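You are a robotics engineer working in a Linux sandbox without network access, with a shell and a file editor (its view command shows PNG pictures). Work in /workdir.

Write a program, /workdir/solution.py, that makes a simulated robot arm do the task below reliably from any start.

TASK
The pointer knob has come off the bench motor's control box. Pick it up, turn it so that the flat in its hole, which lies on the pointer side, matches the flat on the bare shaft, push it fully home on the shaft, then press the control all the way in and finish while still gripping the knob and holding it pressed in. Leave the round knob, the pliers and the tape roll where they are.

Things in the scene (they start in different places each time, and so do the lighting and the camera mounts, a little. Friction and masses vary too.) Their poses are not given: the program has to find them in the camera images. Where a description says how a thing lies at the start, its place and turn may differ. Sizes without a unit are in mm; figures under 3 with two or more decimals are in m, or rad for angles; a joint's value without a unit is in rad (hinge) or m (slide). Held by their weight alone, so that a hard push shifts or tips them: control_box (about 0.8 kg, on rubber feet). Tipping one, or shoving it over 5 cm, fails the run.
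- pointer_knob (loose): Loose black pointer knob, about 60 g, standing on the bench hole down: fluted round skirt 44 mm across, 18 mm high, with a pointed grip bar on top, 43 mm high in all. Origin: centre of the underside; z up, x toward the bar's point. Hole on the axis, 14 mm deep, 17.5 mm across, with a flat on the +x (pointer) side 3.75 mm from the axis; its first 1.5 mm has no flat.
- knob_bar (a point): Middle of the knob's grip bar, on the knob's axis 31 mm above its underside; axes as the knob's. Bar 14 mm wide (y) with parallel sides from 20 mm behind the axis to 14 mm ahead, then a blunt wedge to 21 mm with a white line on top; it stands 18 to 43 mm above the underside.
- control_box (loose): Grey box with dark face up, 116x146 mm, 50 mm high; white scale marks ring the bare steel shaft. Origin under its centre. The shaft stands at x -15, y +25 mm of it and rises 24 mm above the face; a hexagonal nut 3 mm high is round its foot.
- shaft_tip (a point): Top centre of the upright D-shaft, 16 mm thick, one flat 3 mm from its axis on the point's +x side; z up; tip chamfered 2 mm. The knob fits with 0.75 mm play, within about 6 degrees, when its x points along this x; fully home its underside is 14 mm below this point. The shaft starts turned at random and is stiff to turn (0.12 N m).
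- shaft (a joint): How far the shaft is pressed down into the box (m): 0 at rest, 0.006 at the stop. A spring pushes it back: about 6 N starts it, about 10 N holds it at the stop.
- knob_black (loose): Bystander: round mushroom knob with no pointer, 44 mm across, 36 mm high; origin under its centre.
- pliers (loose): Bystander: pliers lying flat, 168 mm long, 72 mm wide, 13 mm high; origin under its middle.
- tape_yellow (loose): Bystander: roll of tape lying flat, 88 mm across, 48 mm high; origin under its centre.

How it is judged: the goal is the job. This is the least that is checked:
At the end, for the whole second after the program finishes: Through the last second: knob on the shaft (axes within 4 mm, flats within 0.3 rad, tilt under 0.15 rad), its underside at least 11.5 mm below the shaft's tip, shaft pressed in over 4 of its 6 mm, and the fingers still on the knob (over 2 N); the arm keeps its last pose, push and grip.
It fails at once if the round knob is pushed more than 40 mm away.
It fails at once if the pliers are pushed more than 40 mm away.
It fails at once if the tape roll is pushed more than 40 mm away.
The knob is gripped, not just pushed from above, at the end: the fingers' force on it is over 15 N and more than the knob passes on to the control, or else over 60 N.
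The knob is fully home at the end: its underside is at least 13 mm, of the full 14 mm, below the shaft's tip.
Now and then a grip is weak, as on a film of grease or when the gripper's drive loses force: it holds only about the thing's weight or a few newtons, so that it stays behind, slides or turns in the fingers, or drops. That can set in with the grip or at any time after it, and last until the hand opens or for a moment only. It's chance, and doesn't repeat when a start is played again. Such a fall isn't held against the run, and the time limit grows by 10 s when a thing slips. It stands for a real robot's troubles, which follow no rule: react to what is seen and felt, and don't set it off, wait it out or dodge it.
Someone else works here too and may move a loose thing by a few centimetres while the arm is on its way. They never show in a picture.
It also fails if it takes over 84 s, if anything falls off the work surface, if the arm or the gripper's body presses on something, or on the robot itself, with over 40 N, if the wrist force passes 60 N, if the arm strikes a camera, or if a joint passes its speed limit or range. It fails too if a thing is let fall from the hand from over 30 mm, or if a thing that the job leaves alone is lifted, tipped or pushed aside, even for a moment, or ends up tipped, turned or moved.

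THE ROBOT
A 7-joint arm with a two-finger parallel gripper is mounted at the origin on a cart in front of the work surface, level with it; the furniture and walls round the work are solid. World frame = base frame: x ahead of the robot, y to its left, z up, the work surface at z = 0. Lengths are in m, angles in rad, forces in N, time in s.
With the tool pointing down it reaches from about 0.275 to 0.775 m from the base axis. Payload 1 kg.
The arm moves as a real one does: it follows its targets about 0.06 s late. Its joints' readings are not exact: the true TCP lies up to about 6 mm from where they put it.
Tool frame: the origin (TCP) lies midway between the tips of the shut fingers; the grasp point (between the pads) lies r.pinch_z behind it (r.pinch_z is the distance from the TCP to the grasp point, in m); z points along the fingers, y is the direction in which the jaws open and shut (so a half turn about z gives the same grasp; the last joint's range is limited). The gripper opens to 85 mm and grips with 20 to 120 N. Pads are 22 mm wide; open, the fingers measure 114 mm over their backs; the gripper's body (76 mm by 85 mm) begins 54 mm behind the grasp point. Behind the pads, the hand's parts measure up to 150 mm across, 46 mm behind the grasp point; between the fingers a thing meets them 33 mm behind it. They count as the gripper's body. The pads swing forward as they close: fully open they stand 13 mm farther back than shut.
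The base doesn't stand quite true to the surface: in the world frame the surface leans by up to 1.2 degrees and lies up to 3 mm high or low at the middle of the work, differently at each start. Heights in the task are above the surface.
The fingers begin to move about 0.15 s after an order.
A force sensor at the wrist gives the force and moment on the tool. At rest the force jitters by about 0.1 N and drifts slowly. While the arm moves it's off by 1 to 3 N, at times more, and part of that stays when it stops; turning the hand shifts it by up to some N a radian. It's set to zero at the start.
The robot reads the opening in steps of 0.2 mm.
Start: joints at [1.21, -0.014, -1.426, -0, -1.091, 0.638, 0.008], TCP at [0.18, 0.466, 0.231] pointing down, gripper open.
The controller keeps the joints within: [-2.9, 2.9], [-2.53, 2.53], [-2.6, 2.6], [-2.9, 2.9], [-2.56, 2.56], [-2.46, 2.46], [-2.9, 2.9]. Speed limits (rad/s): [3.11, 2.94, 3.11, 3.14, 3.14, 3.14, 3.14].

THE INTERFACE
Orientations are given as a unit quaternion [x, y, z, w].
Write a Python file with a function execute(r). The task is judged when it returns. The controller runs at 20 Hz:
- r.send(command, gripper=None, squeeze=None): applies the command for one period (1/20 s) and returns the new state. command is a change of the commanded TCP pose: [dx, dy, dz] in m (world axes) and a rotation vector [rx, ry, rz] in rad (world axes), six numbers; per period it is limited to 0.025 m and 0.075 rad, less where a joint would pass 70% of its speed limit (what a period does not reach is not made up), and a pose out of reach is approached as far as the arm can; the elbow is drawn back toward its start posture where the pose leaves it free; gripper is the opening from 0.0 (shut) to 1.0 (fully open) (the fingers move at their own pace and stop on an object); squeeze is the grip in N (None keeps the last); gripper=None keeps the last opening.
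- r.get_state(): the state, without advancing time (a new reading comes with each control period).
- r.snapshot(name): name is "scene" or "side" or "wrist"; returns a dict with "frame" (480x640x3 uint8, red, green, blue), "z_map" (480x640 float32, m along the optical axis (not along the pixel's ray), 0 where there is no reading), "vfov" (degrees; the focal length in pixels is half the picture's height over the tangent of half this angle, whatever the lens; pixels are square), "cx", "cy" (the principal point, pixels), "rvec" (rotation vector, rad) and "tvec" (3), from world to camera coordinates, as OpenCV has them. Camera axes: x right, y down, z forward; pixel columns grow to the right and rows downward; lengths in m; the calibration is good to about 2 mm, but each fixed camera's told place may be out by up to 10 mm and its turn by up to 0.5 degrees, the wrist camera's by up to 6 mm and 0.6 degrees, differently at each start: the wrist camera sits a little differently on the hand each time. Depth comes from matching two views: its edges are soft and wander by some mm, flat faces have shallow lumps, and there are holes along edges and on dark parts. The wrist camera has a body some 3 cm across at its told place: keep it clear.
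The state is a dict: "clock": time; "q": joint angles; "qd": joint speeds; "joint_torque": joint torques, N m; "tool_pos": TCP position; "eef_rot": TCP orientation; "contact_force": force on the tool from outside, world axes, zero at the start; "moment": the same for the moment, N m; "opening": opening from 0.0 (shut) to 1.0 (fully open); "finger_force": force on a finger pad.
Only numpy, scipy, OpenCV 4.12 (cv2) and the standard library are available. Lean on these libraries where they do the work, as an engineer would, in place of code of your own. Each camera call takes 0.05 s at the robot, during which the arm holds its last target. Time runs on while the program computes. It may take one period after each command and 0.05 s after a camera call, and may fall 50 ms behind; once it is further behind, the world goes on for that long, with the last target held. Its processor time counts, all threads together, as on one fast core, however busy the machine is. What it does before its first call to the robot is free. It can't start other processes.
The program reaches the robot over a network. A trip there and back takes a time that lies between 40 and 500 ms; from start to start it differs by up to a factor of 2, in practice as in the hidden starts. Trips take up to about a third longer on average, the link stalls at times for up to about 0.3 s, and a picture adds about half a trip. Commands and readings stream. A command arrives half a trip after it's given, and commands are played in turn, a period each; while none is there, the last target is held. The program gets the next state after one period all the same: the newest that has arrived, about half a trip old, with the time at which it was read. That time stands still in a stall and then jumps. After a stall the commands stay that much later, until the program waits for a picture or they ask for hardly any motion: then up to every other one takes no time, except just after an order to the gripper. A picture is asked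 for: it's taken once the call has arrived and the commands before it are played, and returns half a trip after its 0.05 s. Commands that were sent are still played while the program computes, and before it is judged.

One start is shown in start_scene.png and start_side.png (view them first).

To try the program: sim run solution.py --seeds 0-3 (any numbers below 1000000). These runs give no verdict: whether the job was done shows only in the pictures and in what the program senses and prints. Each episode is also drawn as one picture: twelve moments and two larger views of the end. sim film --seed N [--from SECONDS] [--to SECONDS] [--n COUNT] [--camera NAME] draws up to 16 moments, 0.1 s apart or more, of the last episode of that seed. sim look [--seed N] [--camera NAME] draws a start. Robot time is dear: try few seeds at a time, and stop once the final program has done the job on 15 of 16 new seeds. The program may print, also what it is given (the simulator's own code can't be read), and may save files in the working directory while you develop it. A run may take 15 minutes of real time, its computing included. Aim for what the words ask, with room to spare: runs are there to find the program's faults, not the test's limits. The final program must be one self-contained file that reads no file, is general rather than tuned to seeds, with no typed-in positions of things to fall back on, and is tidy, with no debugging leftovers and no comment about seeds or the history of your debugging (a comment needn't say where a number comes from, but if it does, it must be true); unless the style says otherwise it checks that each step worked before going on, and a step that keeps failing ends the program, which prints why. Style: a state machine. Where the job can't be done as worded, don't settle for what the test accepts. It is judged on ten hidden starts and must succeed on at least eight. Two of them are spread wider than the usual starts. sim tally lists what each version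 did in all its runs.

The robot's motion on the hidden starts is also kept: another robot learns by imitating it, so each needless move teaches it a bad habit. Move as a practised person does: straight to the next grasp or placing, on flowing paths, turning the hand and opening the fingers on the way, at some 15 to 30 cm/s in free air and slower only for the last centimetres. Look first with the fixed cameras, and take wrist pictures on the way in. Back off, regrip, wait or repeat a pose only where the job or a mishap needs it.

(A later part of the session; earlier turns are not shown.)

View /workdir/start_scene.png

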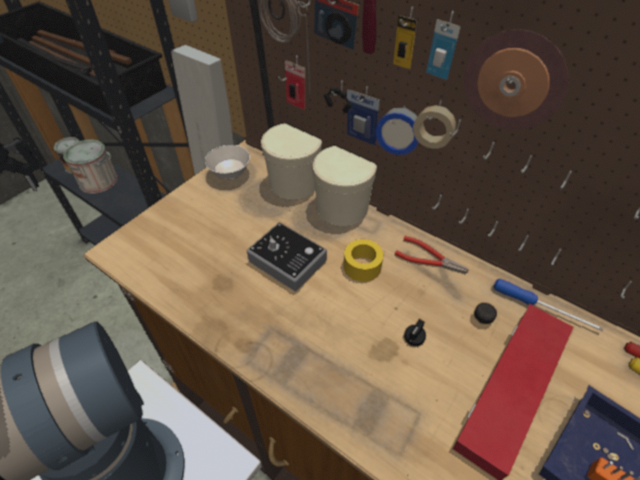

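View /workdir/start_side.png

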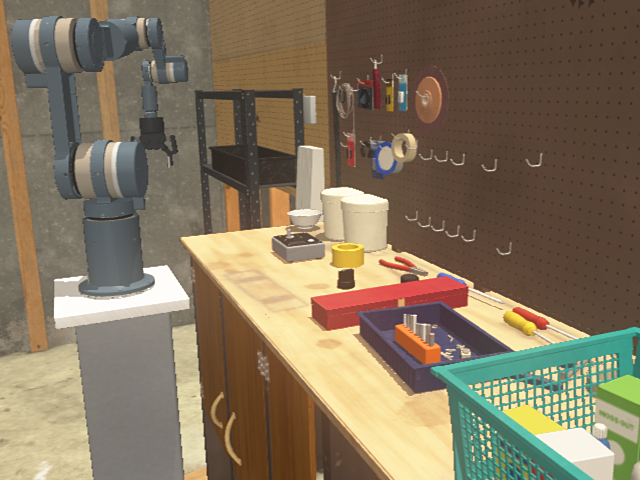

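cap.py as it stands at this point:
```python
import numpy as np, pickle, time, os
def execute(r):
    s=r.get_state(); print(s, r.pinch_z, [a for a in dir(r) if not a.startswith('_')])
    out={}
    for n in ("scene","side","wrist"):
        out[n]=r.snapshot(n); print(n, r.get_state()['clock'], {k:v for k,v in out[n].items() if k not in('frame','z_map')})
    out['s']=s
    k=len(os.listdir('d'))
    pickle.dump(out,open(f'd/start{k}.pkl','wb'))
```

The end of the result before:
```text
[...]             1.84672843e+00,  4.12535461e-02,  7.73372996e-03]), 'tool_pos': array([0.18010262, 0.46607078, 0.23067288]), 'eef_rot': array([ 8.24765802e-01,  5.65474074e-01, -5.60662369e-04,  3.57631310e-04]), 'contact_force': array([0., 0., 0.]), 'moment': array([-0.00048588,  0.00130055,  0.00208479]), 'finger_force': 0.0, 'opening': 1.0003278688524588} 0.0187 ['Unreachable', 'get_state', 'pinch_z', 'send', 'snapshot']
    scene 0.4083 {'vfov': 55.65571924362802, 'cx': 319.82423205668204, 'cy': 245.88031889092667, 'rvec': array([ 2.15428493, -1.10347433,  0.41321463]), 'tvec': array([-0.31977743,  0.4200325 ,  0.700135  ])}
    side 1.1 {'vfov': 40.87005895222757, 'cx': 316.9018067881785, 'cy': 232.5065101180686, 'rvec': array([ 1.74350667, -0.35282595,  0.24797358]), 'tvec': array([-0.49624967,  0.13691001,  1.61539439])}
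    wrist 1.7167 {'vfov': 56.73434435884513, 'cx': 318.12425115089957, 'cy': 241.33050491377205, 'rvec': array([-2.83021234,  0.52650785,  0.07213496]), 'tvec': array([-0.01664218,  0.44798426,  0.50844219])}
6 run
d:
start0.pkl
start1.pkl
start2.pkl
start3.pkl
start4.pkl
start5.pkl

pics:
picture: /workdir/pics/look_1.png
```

```bash
cd /workdir; cat > v.py <<'E'
import numpy as np,pickle,cv2
from scipy.spatial.transform import Rotation as R
ims=[];
for k in range(6):
    o=pickle.load(open(f'd/start{k}.pkl','rb'))
    ims.append(o['scene']['frame'][...,::-1])
    for n in ('scene','side','wrist'):
        c=o[n];Rc=R.from_rotvec(c['rvec']).as_matrix();p=-Rc.T@c['tvec']
        if n=='wrist':
            Rt=R.from_quat(o['s']['eef_rot']).as_matrix()
            print(n,Rt.T@(p-o['s']['tool_pos']),(Rt.T@Rc.T).round(4).tolist())
        else: print(n,p)
cv2.imwrite('a.png',np.vstack([np.hstack(ims[:3]),np.hstack(ims[3:])]))
o=pickle.load(open('d/start0.pkl','rb'))
def dz(z): return cv2.applyColorMap(np.clip(z*255/1.6,0,255).astype('u1'),cv2.COLORMAP_TURBO)
cv2.imwrite('b.png',np.vstack([np.hstack([o[n]['frame'][...,::-1] for n in('scene','side','wrist')]),np.hstack([dz(o[n]['z_map']) for n in('scene','side','wrist')])]))
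E
python3 v.py
```

View /workdir/a.png

View /workdir/b.png

```text
scene [ 0.04661839 -0.40388109  0.79503292]
side [-0.12588183 -1.62454467  0.44540022]
wrist [ 0.06628081  0.01660607 -0.14184367] [[0.0008, -0.965, -0.2622], [1.0, 0.001, -0.0008], [0.001, -0.2622, 0.965]]
scene [ 0.03540516 -0.38409952  0.79099441]
side [-0.13572185 -1.62084215  0.45200705]
wrist [ 0.06644265  0.01660397 -0.14227362] [[0.0008, -0.9652, -0.2615], [1.0, 0.001, -0.0008], [0.001, -0.2615, 0.9652]]
scene [ 0.07749086 -0.37457751  0.80412075]
side [-0.10020543 -1.61437277  0.49714331]
wrist [ 0.06628238  0.01660223 -0.14183832] [[0.0008, -0.965, -0.2622], [1.0, 0.001, -0.0008], [0.001, -0.2622, 0.965]]
scene [ 0.03758554 -0.40314603  0.79323647]
side [-0.10380053 -1.62398067  0.45451481]
wrist [ 0.06644952  0.01659886 -0.1422662 ] [[0.0008, -0.9652, -0.2615], [1.0, 0.001, -0.0008], [0.001, -0.2615, 0.9652]]
scene [ 0.06703269 -0.36698972  0.83112765]
side [-0.11369018 -1.61327316  0.50182099]
wrist [ 0.06627845  0.0166031  -0.1418373 ] [[0.0008, -0.965, -0.2622], [1.0, 0.001, -0.0008], [0.001, -0.2622, 0.965]]
scene [ 0.05544329 -0.37843852  0.78904008]
side [-0.09942042 -1.63336241  0.44356506]
wrist [ 0.06628943  0.01660149 -0.14183277] [[0.0008, -0.965, -0.2622], [1.0, 0.001, -0.0008], [0.001, -0.2622, 0.965]]
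```

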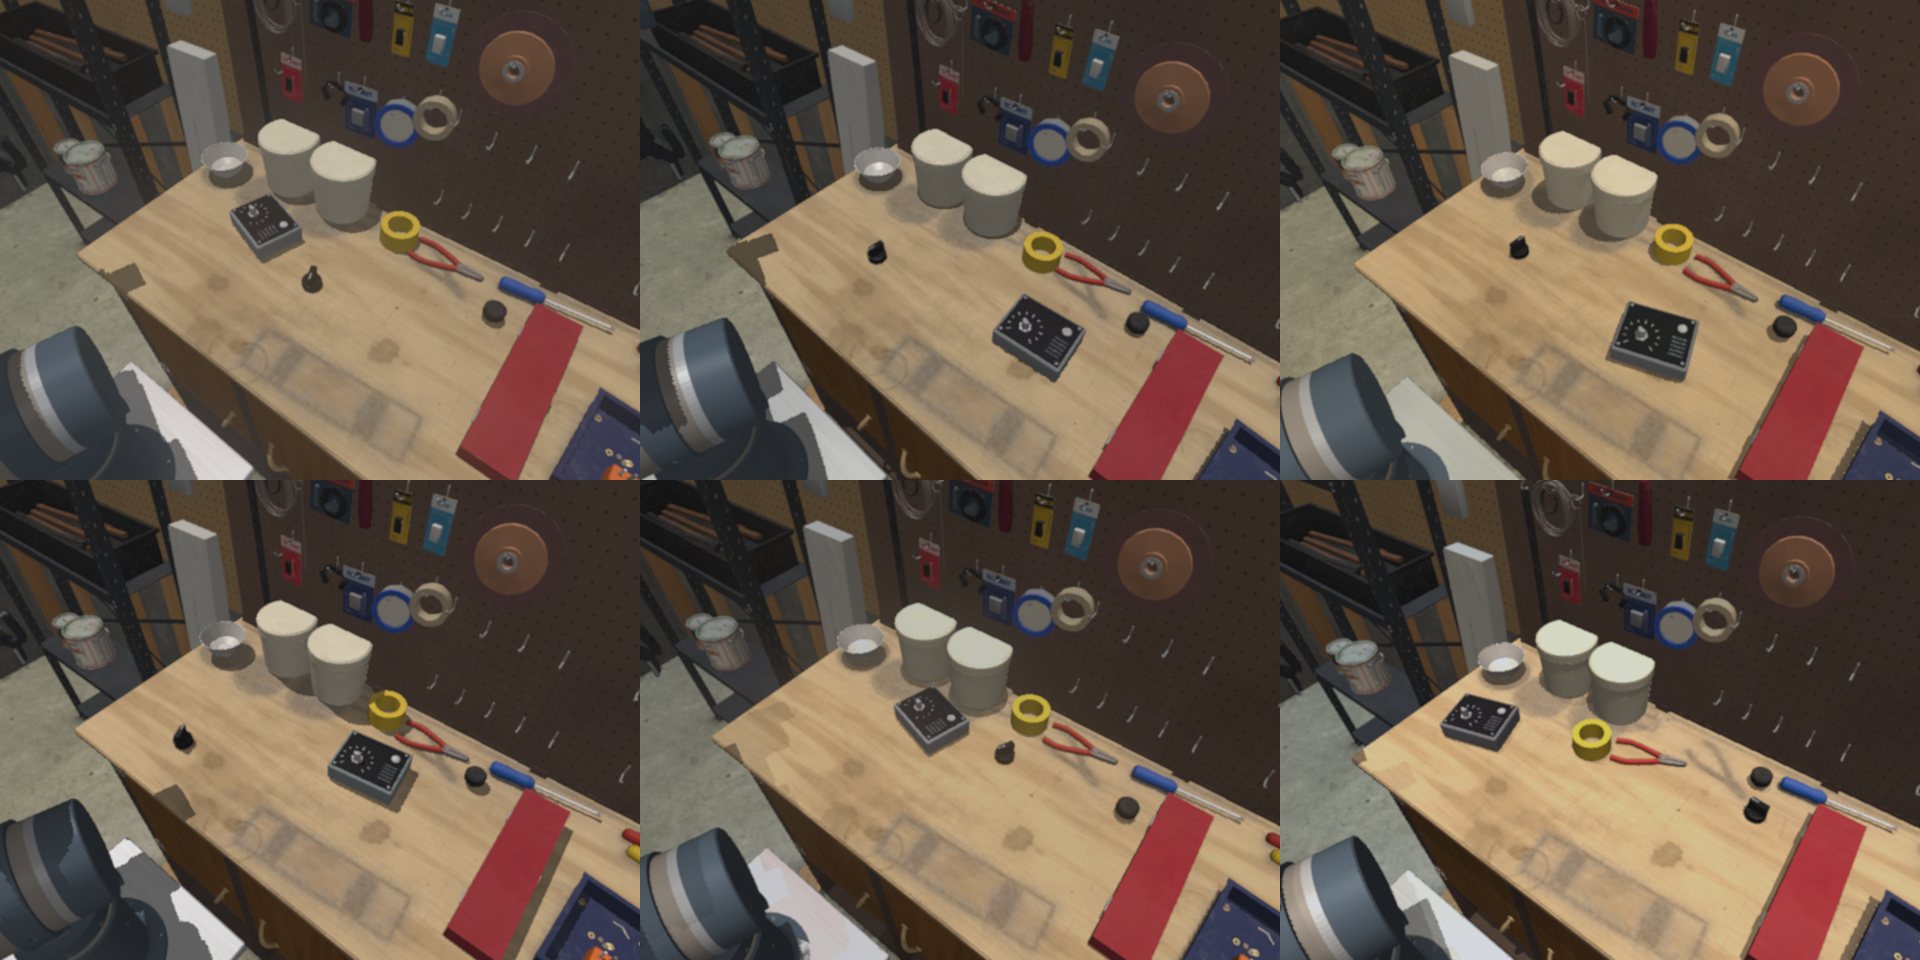

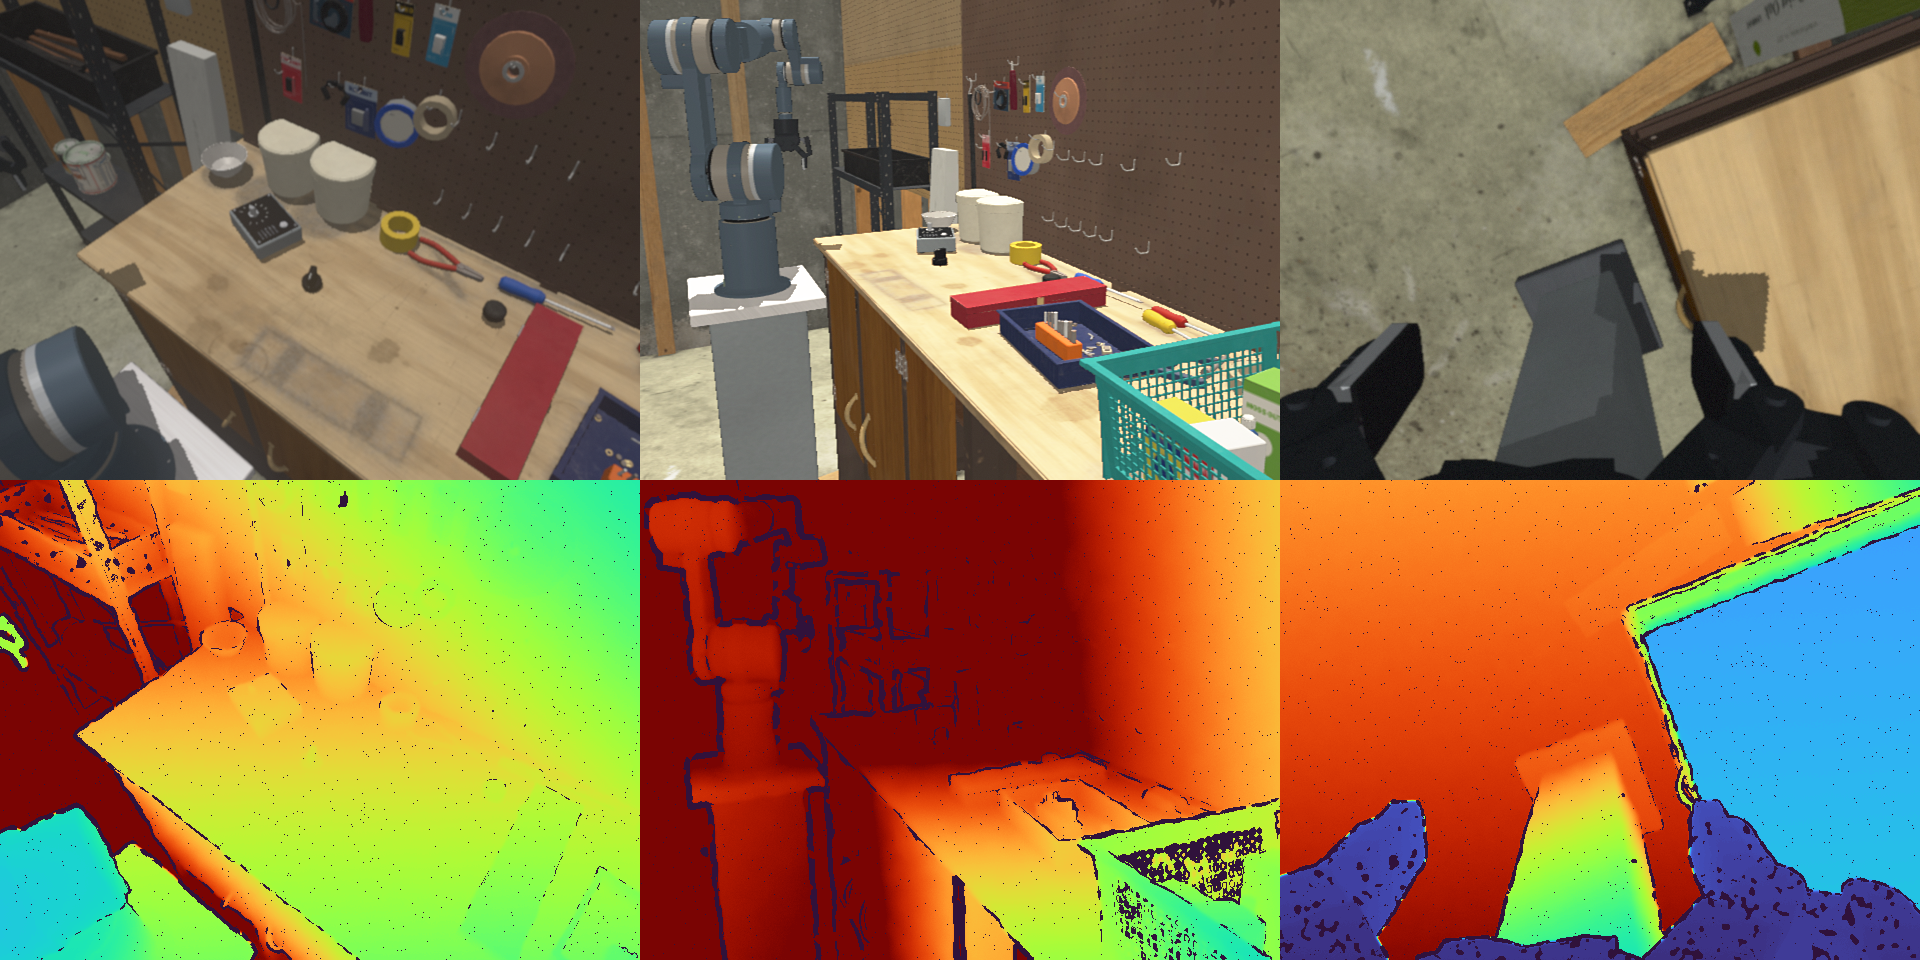

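```bash
cd /workdir; cat > u.py <<'E'
import numpy as np,pickle,cv2
from scipy.spatial.transform import Rotation as R
def K(c): return 240/np.tan(np.radians(c['vfov'])/2)
def cloud(c):
    f=K(c);v,u=np.mgrid[:480,:640];z=c['z_map']
    P=np.stack([(u-c['cx'])/f*z,(v-c['cy'])/f*z,z],-1)
    return (P-c['tvec'])@R.from_rotvec(c['rvec']).as_matrix()
def proj(c,P):
    q=np.asarray(P)@R.from_rotvec(c['rvec']).as_matrix().T+c['tvec']
    return q[...,:2]/q[...,2:]*K(c)+[c['cx'],c['cy']]
def tile(ims,n):
    ims=list(ims)+[np.zeros_like(ims[0])]*(-len(ims)%n)
    return np.vstack([np.hstack(ims[i:i+n]) for i in range(0,len(ims),n)])
E
cat > v.py <<'E'
from u import *
ims=[]
for k in range(6):
    o=pickle.load(open(f'd/start{k}.pkl','rb'));c=o['scene'];P=cloud(c)
    m=(c['z_map']>0)&(P[...,0]>.3)&(P[...,0]<.7)&(abs(P[...,1])<.3)&(abs(P[...,2])<.025)
    Q=P[m]
    for t in (.008,.004,.003):
        A=np.c_[Q[:,:2],np.ones(len(Q))];w=np.linalg.lstsq(A,Q[:,2],rcond=None)[0];e=Q[:,2]-A@w;Q=Q[abs(e)<t]
    print(w,e.std())
    H=P[...,2]-P[...,0]*w[0]-P[...,1]*w[1]-w[2]
    im=cv2.applyColorMap(np.clip((H+.01)/.1*255,0,255).astype('u1'),cv2.COLORMAP_TURBO);im[c['z_map']==0]=0
    ims.append(im)
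    for nm,(u,v) in dict(can1=(290,135),can2=(343,162),bowl=(225,160),red=(520,390),wall=(480,180),corner=(85,255),tape=(400,222)).items():
        if k==0: print(nm,P[v,u].round(3))
cv2.imwrite('a.png',tile(ims,3))
sh=[(253,211),(385,325),(361,333),(357,277),(279,225),(185,234)];kn=[(312,279),(237,251),(239,247),(183,258),(365,271),(477,330)]
ims=[]
for L in (sh,kn):
  for k in range(6):
    o=pickle.load(open(f'd/start{k}.pkl','rb'));c=o['scene'];u,v=L[k];p=cloud(c)[v,u];print(p.round(3))
    ims.append(cv2.resize(c['frame'][v-20:v+20,u-20:u+20,::-1],None,fx=8,fy=8,interpolation=cv2.INTER_CUBIC))
  for k in range(6):
    o=pickle.load(open(f'd/start{k}.pkl','rb'));c=o['scene'];u,v=L[k];p=cloud(c)[v,u];c=o['side'];u,v=proj(c,p).astype(int)
    ims.append(cv2.resize(c['frame'][v-20:v+20,u-20:u+20,::-1],None,fx=8,fy=8,interpolation=cv2.INTER_CUBIC))
cv2.imwrite('b.png',tile(ims,6))
E
python3 v.py
```

View /workdir/a.png

View /workdir/b.png

```text
[-0.00527575  0.01860114  0.01381413] 0.0016218708285024293
can1 [0.729 0.225 0.163]
can2 [0.718 0.063 0.16 ]
bowl [0.679 0.429 0.033]
red [ 0.499 -0.455  0.047]
wall [ 0.769 -0.226  0.21 ]
corner [0.251 0.46  0.02 ]
tape [ 0.745 -0.081  0.031]
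[ 0.02295497  0.00169747 -0.01788569] 0.0016405634867429325
[-0.01394592  0.00406045  0.00669592] 0.0016448061057164922
[ 0.00478699  0.02192241 -0.00489958] 0.0016472939678153385
[-0.01544699 -0.00373112  0.01257271] 0.0016658698033508968
[-0.00307385  0.01434085 -0.00012284] 0.0016332038773288421
[0.543 0.192 0.077]
[ 0.493 -0.184  0.062]
[ 0.463 -0.161  0.067]
[ 0.537 -0.102  0.059]
[0.561 0.127 0.067]
[0.457 0.319 0.064]
[ 0.481 -0.025  0.05 ]
[0.457 0.194 0.022]
[0.501 0.199 0.027]
[0.37  0.255 0.021]
[ 0.593 -0.088  0.033]
[ 0.628 -0.319  0.023]
```

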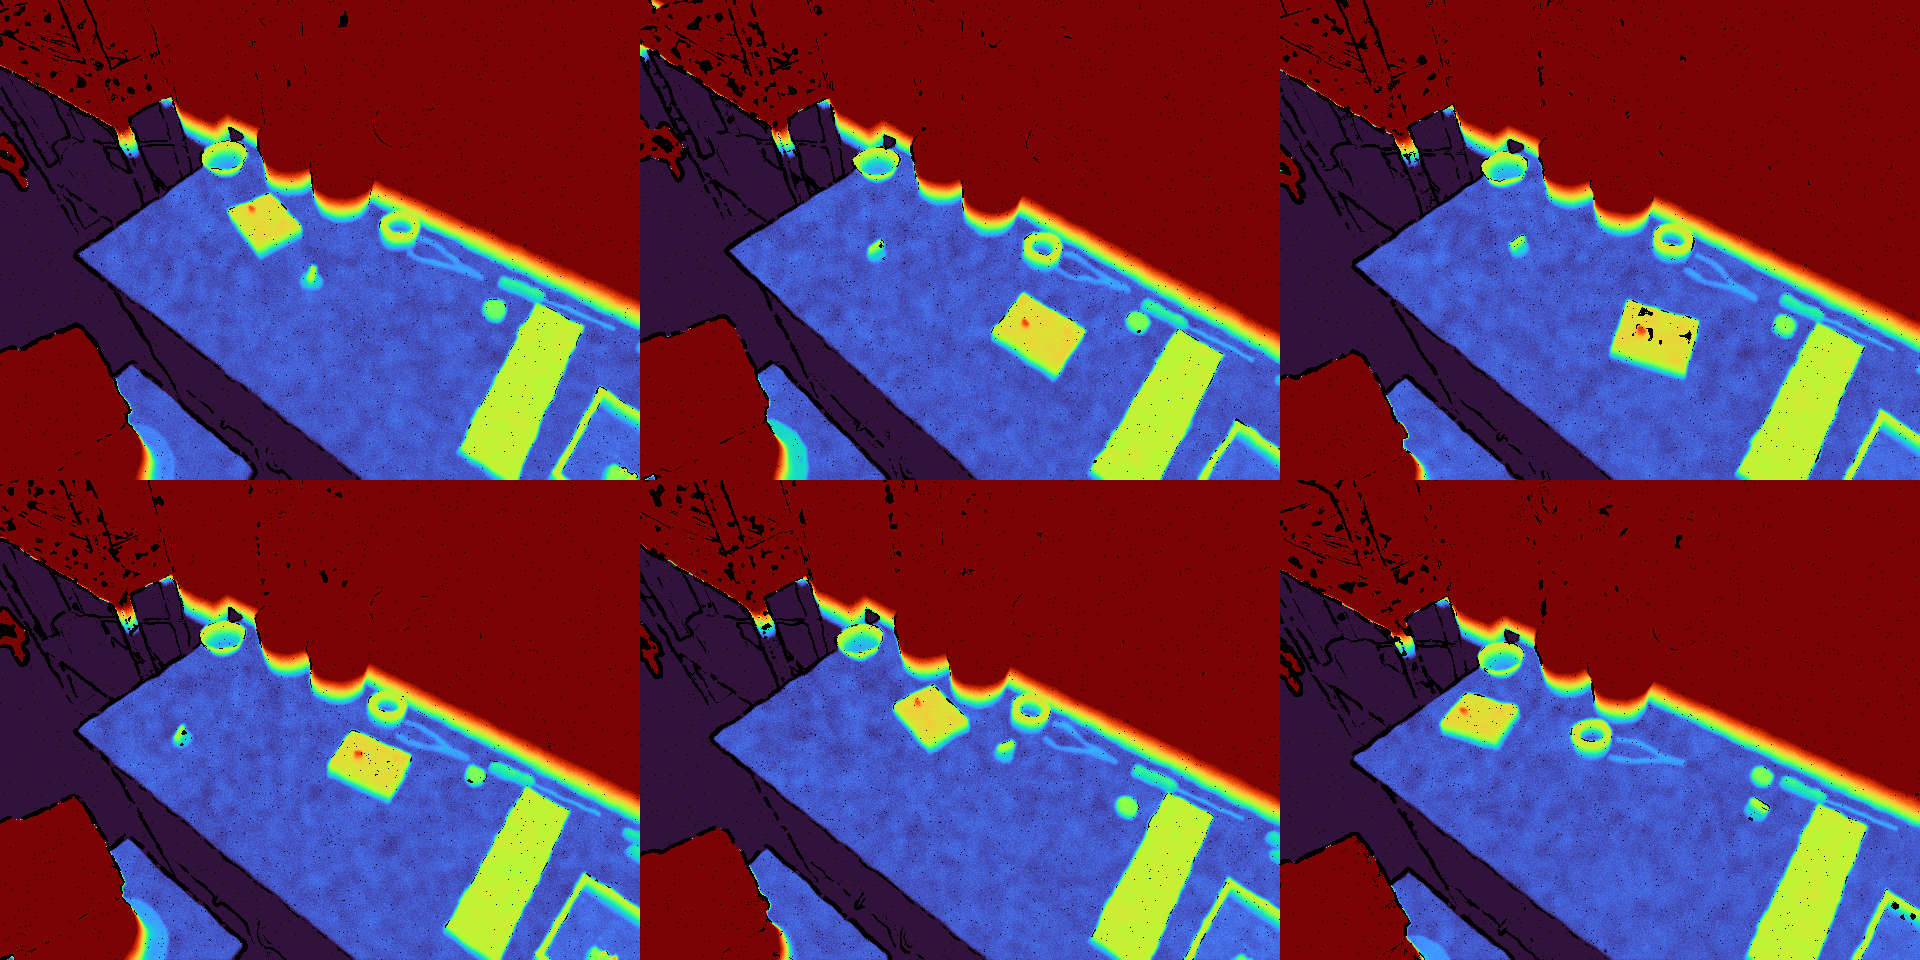

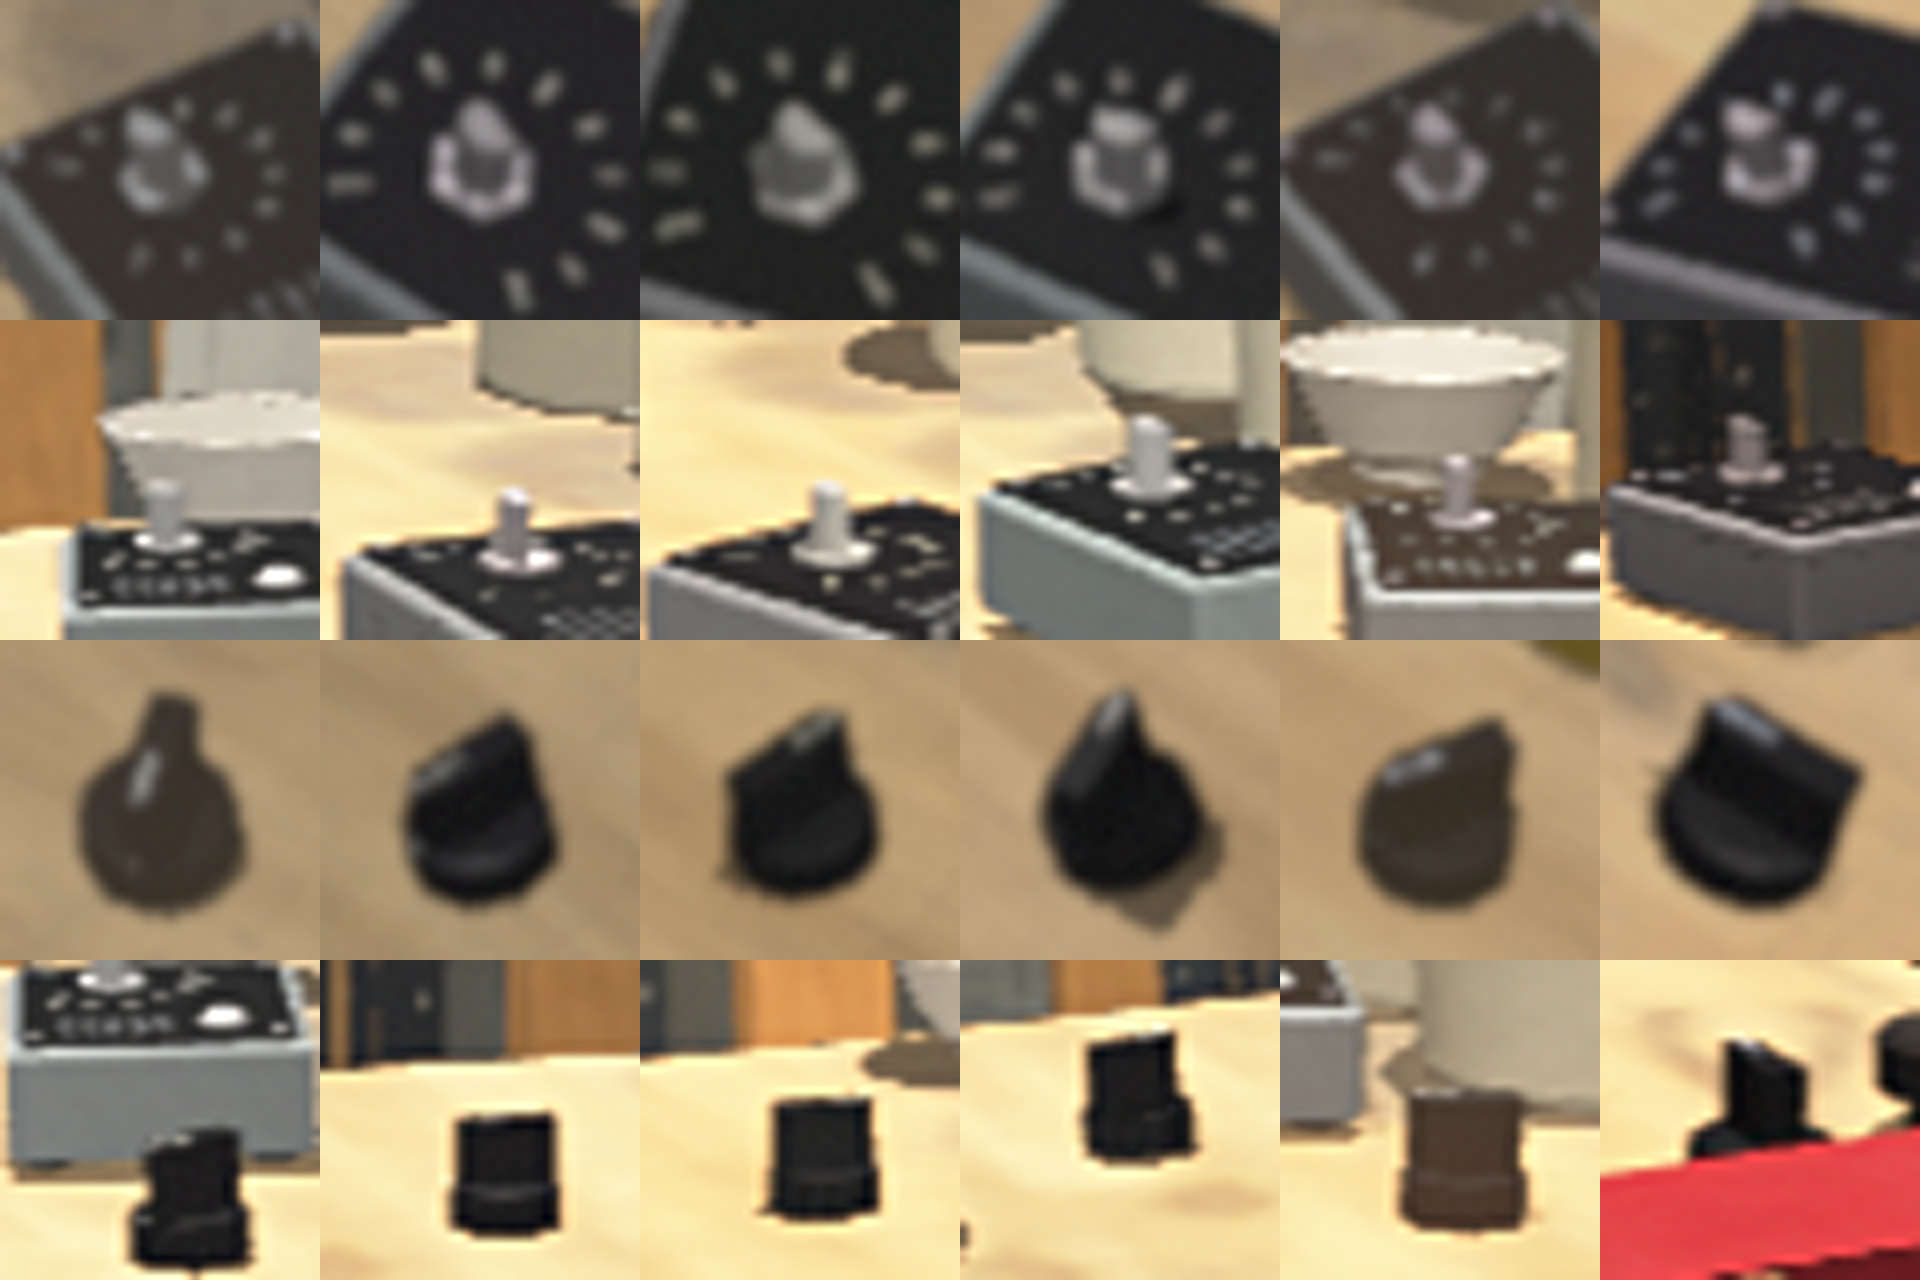

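```bash
cd /workdir; cat > cap.py <<'E'
import numpy as np, pickle
from scipy.spatial.transform import Rotation as R
SH=[(.543,.192),(.493,-.184),(.463,-.161),(.537,-.102),(.561,.127),(.457,.319)]
KN=[(.481,-.025),(.457,.194),(.501,.199),(.37,.255),(.593,-.088),(.628,-.319)]
def execute(r):
    st=[pickle.load(open(f'd/start{k}.pkl','rb'))['scene']['tvec'] for k in range(6)]
    s=r.get_state();c=r.snapshot('scene');k=int(np.argmin([np.linalg.norm(c['tvec']-t) for t in st]))
    cur=[s['tool_pos'].copy(),R.from_quat(s['eef_rot'])];log=[];pics=[]
    def go(p,yaw,g=None,T=None):
        Rg=R.from_euler('z',yaw)*R.from_euler('x',np.pi);d=np.array(p)-cur[0];w=(Rg*cur[1].inv()).as_rotvec()
        n=int(max(6,np.linalg.norm(d)/.25*30,np.linalg.norm(w)/.06*1.5));t=np.linspace(0,1,n+1);t=np.diff(3*t*t-2*t**3)
        for a in t: log.append(r.send(np.r_[d*a,w*a],gripper=g))
        cur[:]=[np.array(p),Rg]
    def pic(n):
        c=r.snapshot('wrist');c['s']=r.get_state();c['name']=n;pics.append(c);print(n,c['s']['clock'],(c['s']['tool_pos']-cur[0]).round(4),c['s']['q'].round(2))
    x,y=KN[k];a=np.arctan2(y,x)
    go([x,y,.13],a,.5);pic('k1');go([x,y,.075],a);pic('k2');go([x,y,.14],a,.16)
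    x,y=SH[k];a=np.arctan2(y,x);u=np.array([np.cos(a),np.sin(a)])
    go([x-.04*u[0],y-.04*u[1],.14],a);pic('s1');go([x-.04*u[0],y-.04*u[1],.11],a);pic('s2')
    if k<2:
        sg=1-2*k
        for b in (1.5,2.8,3.0,3.14,3.3):
            go([x,y,.13],a+sg*b)
            for i in range(6): log.append(r.send(np.zeros(6)))
            print((R.from_quat(log[-1]['eef_rot'])*cur[1].inv()).as_rotvec().round(3));pic('t')
    pickle.dump((pics,log),open(f'd/w{k}.pkl','wb'))
E
sim run cap.py --seeds 0-5
cat > v.py <<'E'
from u import *
ims=[]
for k in (0,1,5):
    pics,log=pickle.load(open(f'd/w{k}.pkl','rb'))
    ims+=[pics[i]['frame'][...,::-1] for i in (0,1,3)]
cv2.imwrite('a.png',tile(ims,3))
ims=[]
for k in (0,1,5):
    pics,log=pickle.load(open(f'd/w{k}.pkl','rb'))
    for i in (0,1,3):
        c=pics[i];H=cloud(c)[...,2];im=cv2.applyColorMap(np.clip((H+.01)/.1*255,0,255).astype('u1'),cv2.COLORMAP_TURBO);im[c['z_map']==0]=0;ims.append(im)
cv2.imwrite('b.png',tile(ims,3))
E
python3 v.py
```

View /workdir/a.png

View /workdir/b.png

```text
seed 0: ran (17.72 s)
  peaks (forces smoothed over 0.04 s; joint_speed as a share of its limit): {'wrist_N': 2.32, 'joint_speed': 0.48}
  printed:
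    k1 4.3417 [0.     0.0003 0.0005] [-0.04 -0.03 -1.65  0.   -1.05  0.47  0.01]
    k2 5.1417 [-0.0045  0.0005 -0.0053] [-0.04  0.02 -1.73  0.   -1.    0.4   0.01]
    s1 7.1833 [-0.0006  0.0007  0.0003] [ 0.35  0.12 -1.48  0.   -0.99  0.55  0.01]
    s2 7.975 [-0.0022 -0.0005 -0.0027] [ 0.35  0.15 -1.52  0.   -0.97  0.51  0.01]
    [ 0.004 -0.01  -0.01 ]
    t 10.6083 [ 0.0008 -0.      0.001 ] [ 0.35  0.25 -1.37  0.   -0.94  0.59 -1.49]
    [ 0.    -0.    -0.012]
    t 13.025 [ 0.0003 -0.      0.0006] [ 0.35  0.25 -1.36  0.   -0.94  0.59 -2.79]
    [-0.013 -0.005 -0.058]
    t 14.1167 [-0.0087  0.0207 -0.0007] [ 0.4   0.22 -1.43 -0.03 -0.81  0.69 -2.9 ]
    [-0.052 -0.035 -0.098]
    t 15.1833 [-0.0217  0.0489  0.0004] [ 0.48  0.13 -1.57 -0.07 -0.51  0.92 -2.9 ]
    [-0.08  -0.067 -0.165]
    t 16.275 [-0.041   0.0803 -0.0053] [ 0.57  0.09 -1.68 -0.11 -0.27  1.09 -2.9 ]
seed 1: ran (10.14 s)
  peaks (forces smoothed over 0.04 s; joint_speed as a share of its limit): {'wrist_N': 2.32, 'joint_speed': 0.17}
  printed:
    k1 3.6167 [-0.0001  0.0003  0.0005] [ 0.39  0.14 -1.48  0.   -0.98  0.54  0.01]
    k2 4.575 [-0.0036 -0.0011 -0.0051] [ 0.39  0.19 -1.55  0.   -0.94  0.47  0.01]
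    s1 7.7083 [-0.0003  0.0001  0.0005] [-0.33 -0.13 -1.72  0.   -1.1   0.45  0.01]
    s2 8.65 [-0.0021  0.0011 -0.0024] [-0.33 -0.11 -1.77  0.   -1.08  0.41  0.01]
seed 2: ran (10.13 s)
  peaks (forces smoothed over 0.04 s; joint_speed as a share of its limit): {'wrist_N': 2.35, 'joint_speed': 0.18}; upsets: ['pointer_knob was moved 19 mm at 2.1 s']
  printed:
    k1 3.025 [ 0.0002 -0.0002  0.0009] [ 0.61 -0.13 -1.74  0.   -1.1   0.44  0.01]
    k2 4.1167 [-0.0023 -0.0014 -0.0035] [ 0.61 -0.07 -1.82  0.   -1.05  0.36  0.01]
    s1 7.5 [-0.0001  0.0002  0.0004] [-0.18  0.04 -1.57  0.   -1.03  0.51  0.01]
    s2 8.6167 [-0.0016  0.0005 -0.0019] [-0.18  0.06 -1.61  0.   -1.    0.47  0.01]
seed 3: ran (19.01 s)
  peaks (forces smoothed over 0.04 s; joint_speed as a share of its limit): {'wrist_N': 2.35, 'joint_speed': 0.37}; upsets: ['pointer_knob was moved 25 mm at 1.9 s']
  printed:
    k1 3.45 [0.0002 0.0002 0.0004] [ 0.41  0.01 -1.61  0.   -1.03  0.48  0.01]
    k2 4.3833 [-0.0024 -0.0009 -0.0034] [ 0.41  0.07 -1.68  0.   -0.99  0.42  0.01]
    s1 7.5833 [-0.0003  0.0002  0.0005] [-0.35 -0.02 -1.62  0.   -1.05  0.49  0.01]
    s2 8.5167 [-0.0023  0.0009 -0.0027] [-0.35  0.   -1.67  0.   -1.03  0.45  0.01]
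    [-0.004 -0.012  0.031]
    t 11.3417 [0.0004 0.0003 0.0008] [-0.35  0.1  -1.52 -0.   -1.    0.52  1.51]
    [-0.001  0.002  0.04 ]
    t 13.875 [0.0007 0.0002 0.0007] [-0.35  0.1  -1.52 -0.   -1.    0.52  2.81]
    [0.009 0.001 0.095]
    t 15.0833 [-0.0094 -0.0225  0.0001] [-0.42  0.09 -1.54  0.03 -0.95  0.56  2.9 ]
    [ 0.039 -0.025  0.149]
    t 16.2833 [-0.0244 -0.0497 -0.0018] [-0.51  0.06 -1.59  0.07 -0.88  0.61  2.9 ]
    [ 0.069 -0.059  0.202]
    t 17.5 [-0.0431 -0.0796 -0.0056] [-0.61  0.05 -1.6   0.11 -0.9   0.58  2.9 ]
seed 4: ran (10.32 s)
  peaks (forces smoothed over 0.04 s; joint_speed as a share of its limit): {'wrist_N': 2.29, 'joint_speed': 0.19}
  printed:
    k1 5.1583 [0.0002 0.0003 0.0005] [-0.14  0.32 -1.29  0.   -0.91  0.62  0.01]
    k2 5.9583 [-0.0032  0.0008 -0.0044] [-0.14  0.37 -1.36  0.   -0.87  0.56  0.01]
    s1 8.1083 [-0.0002  0.0011  0.0009] [ 0.23  0.12 -1.48  0.   -0.99  0.54  0.01]
    s2 8.8833 [-0.0029 -0.0004 -0.0025] [ 0.23  0.15 -1.52  0.   -0.97  0.5   0.01]
seed 5: ran (14.95 s)
  peaks (forces smoothed over 0.04 s; joint_speed as a share of its limit): {'wrist_N': 2.34, 'joint_speed': 0.2}
  printed:
    k1 6.575 [-0.      0.0004  0.0005] [-0.46  0.65 -0.9   0.   -0.76  0.83  0.01]
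    k2 7.55 [-0.0021  0.0015 -0.0041] [-0.46  0.68 -0.97  0.   -0.73  0.76  0.01]
    s1 12.425 [0.     0.0003 0.0006] [ 0.62  0.07 -1.53  0.   -1.02  0.52  0.01]
    s2 13.45 [-0.0018 -0.001  -0.0028] [ 0.62  0.09 -1.58  0.   -0.99  0.48  0.01]
seed 0 drawn, picture: /workdir/pics/film_12_0.png
seed 1 drawn, picture: /workdir/pics/film_12_1.png
seed 2 drawn, picture: /workdir/pics/film_12_2.png
seed 3 drawn, picture: /workdir/pics/film_12_3.png
seed 4 drawn, picture: /workdir/pics/film_12_4.png
seed 5 drawn, picture: /workdir/pics/film_12_5.png
6 run
```

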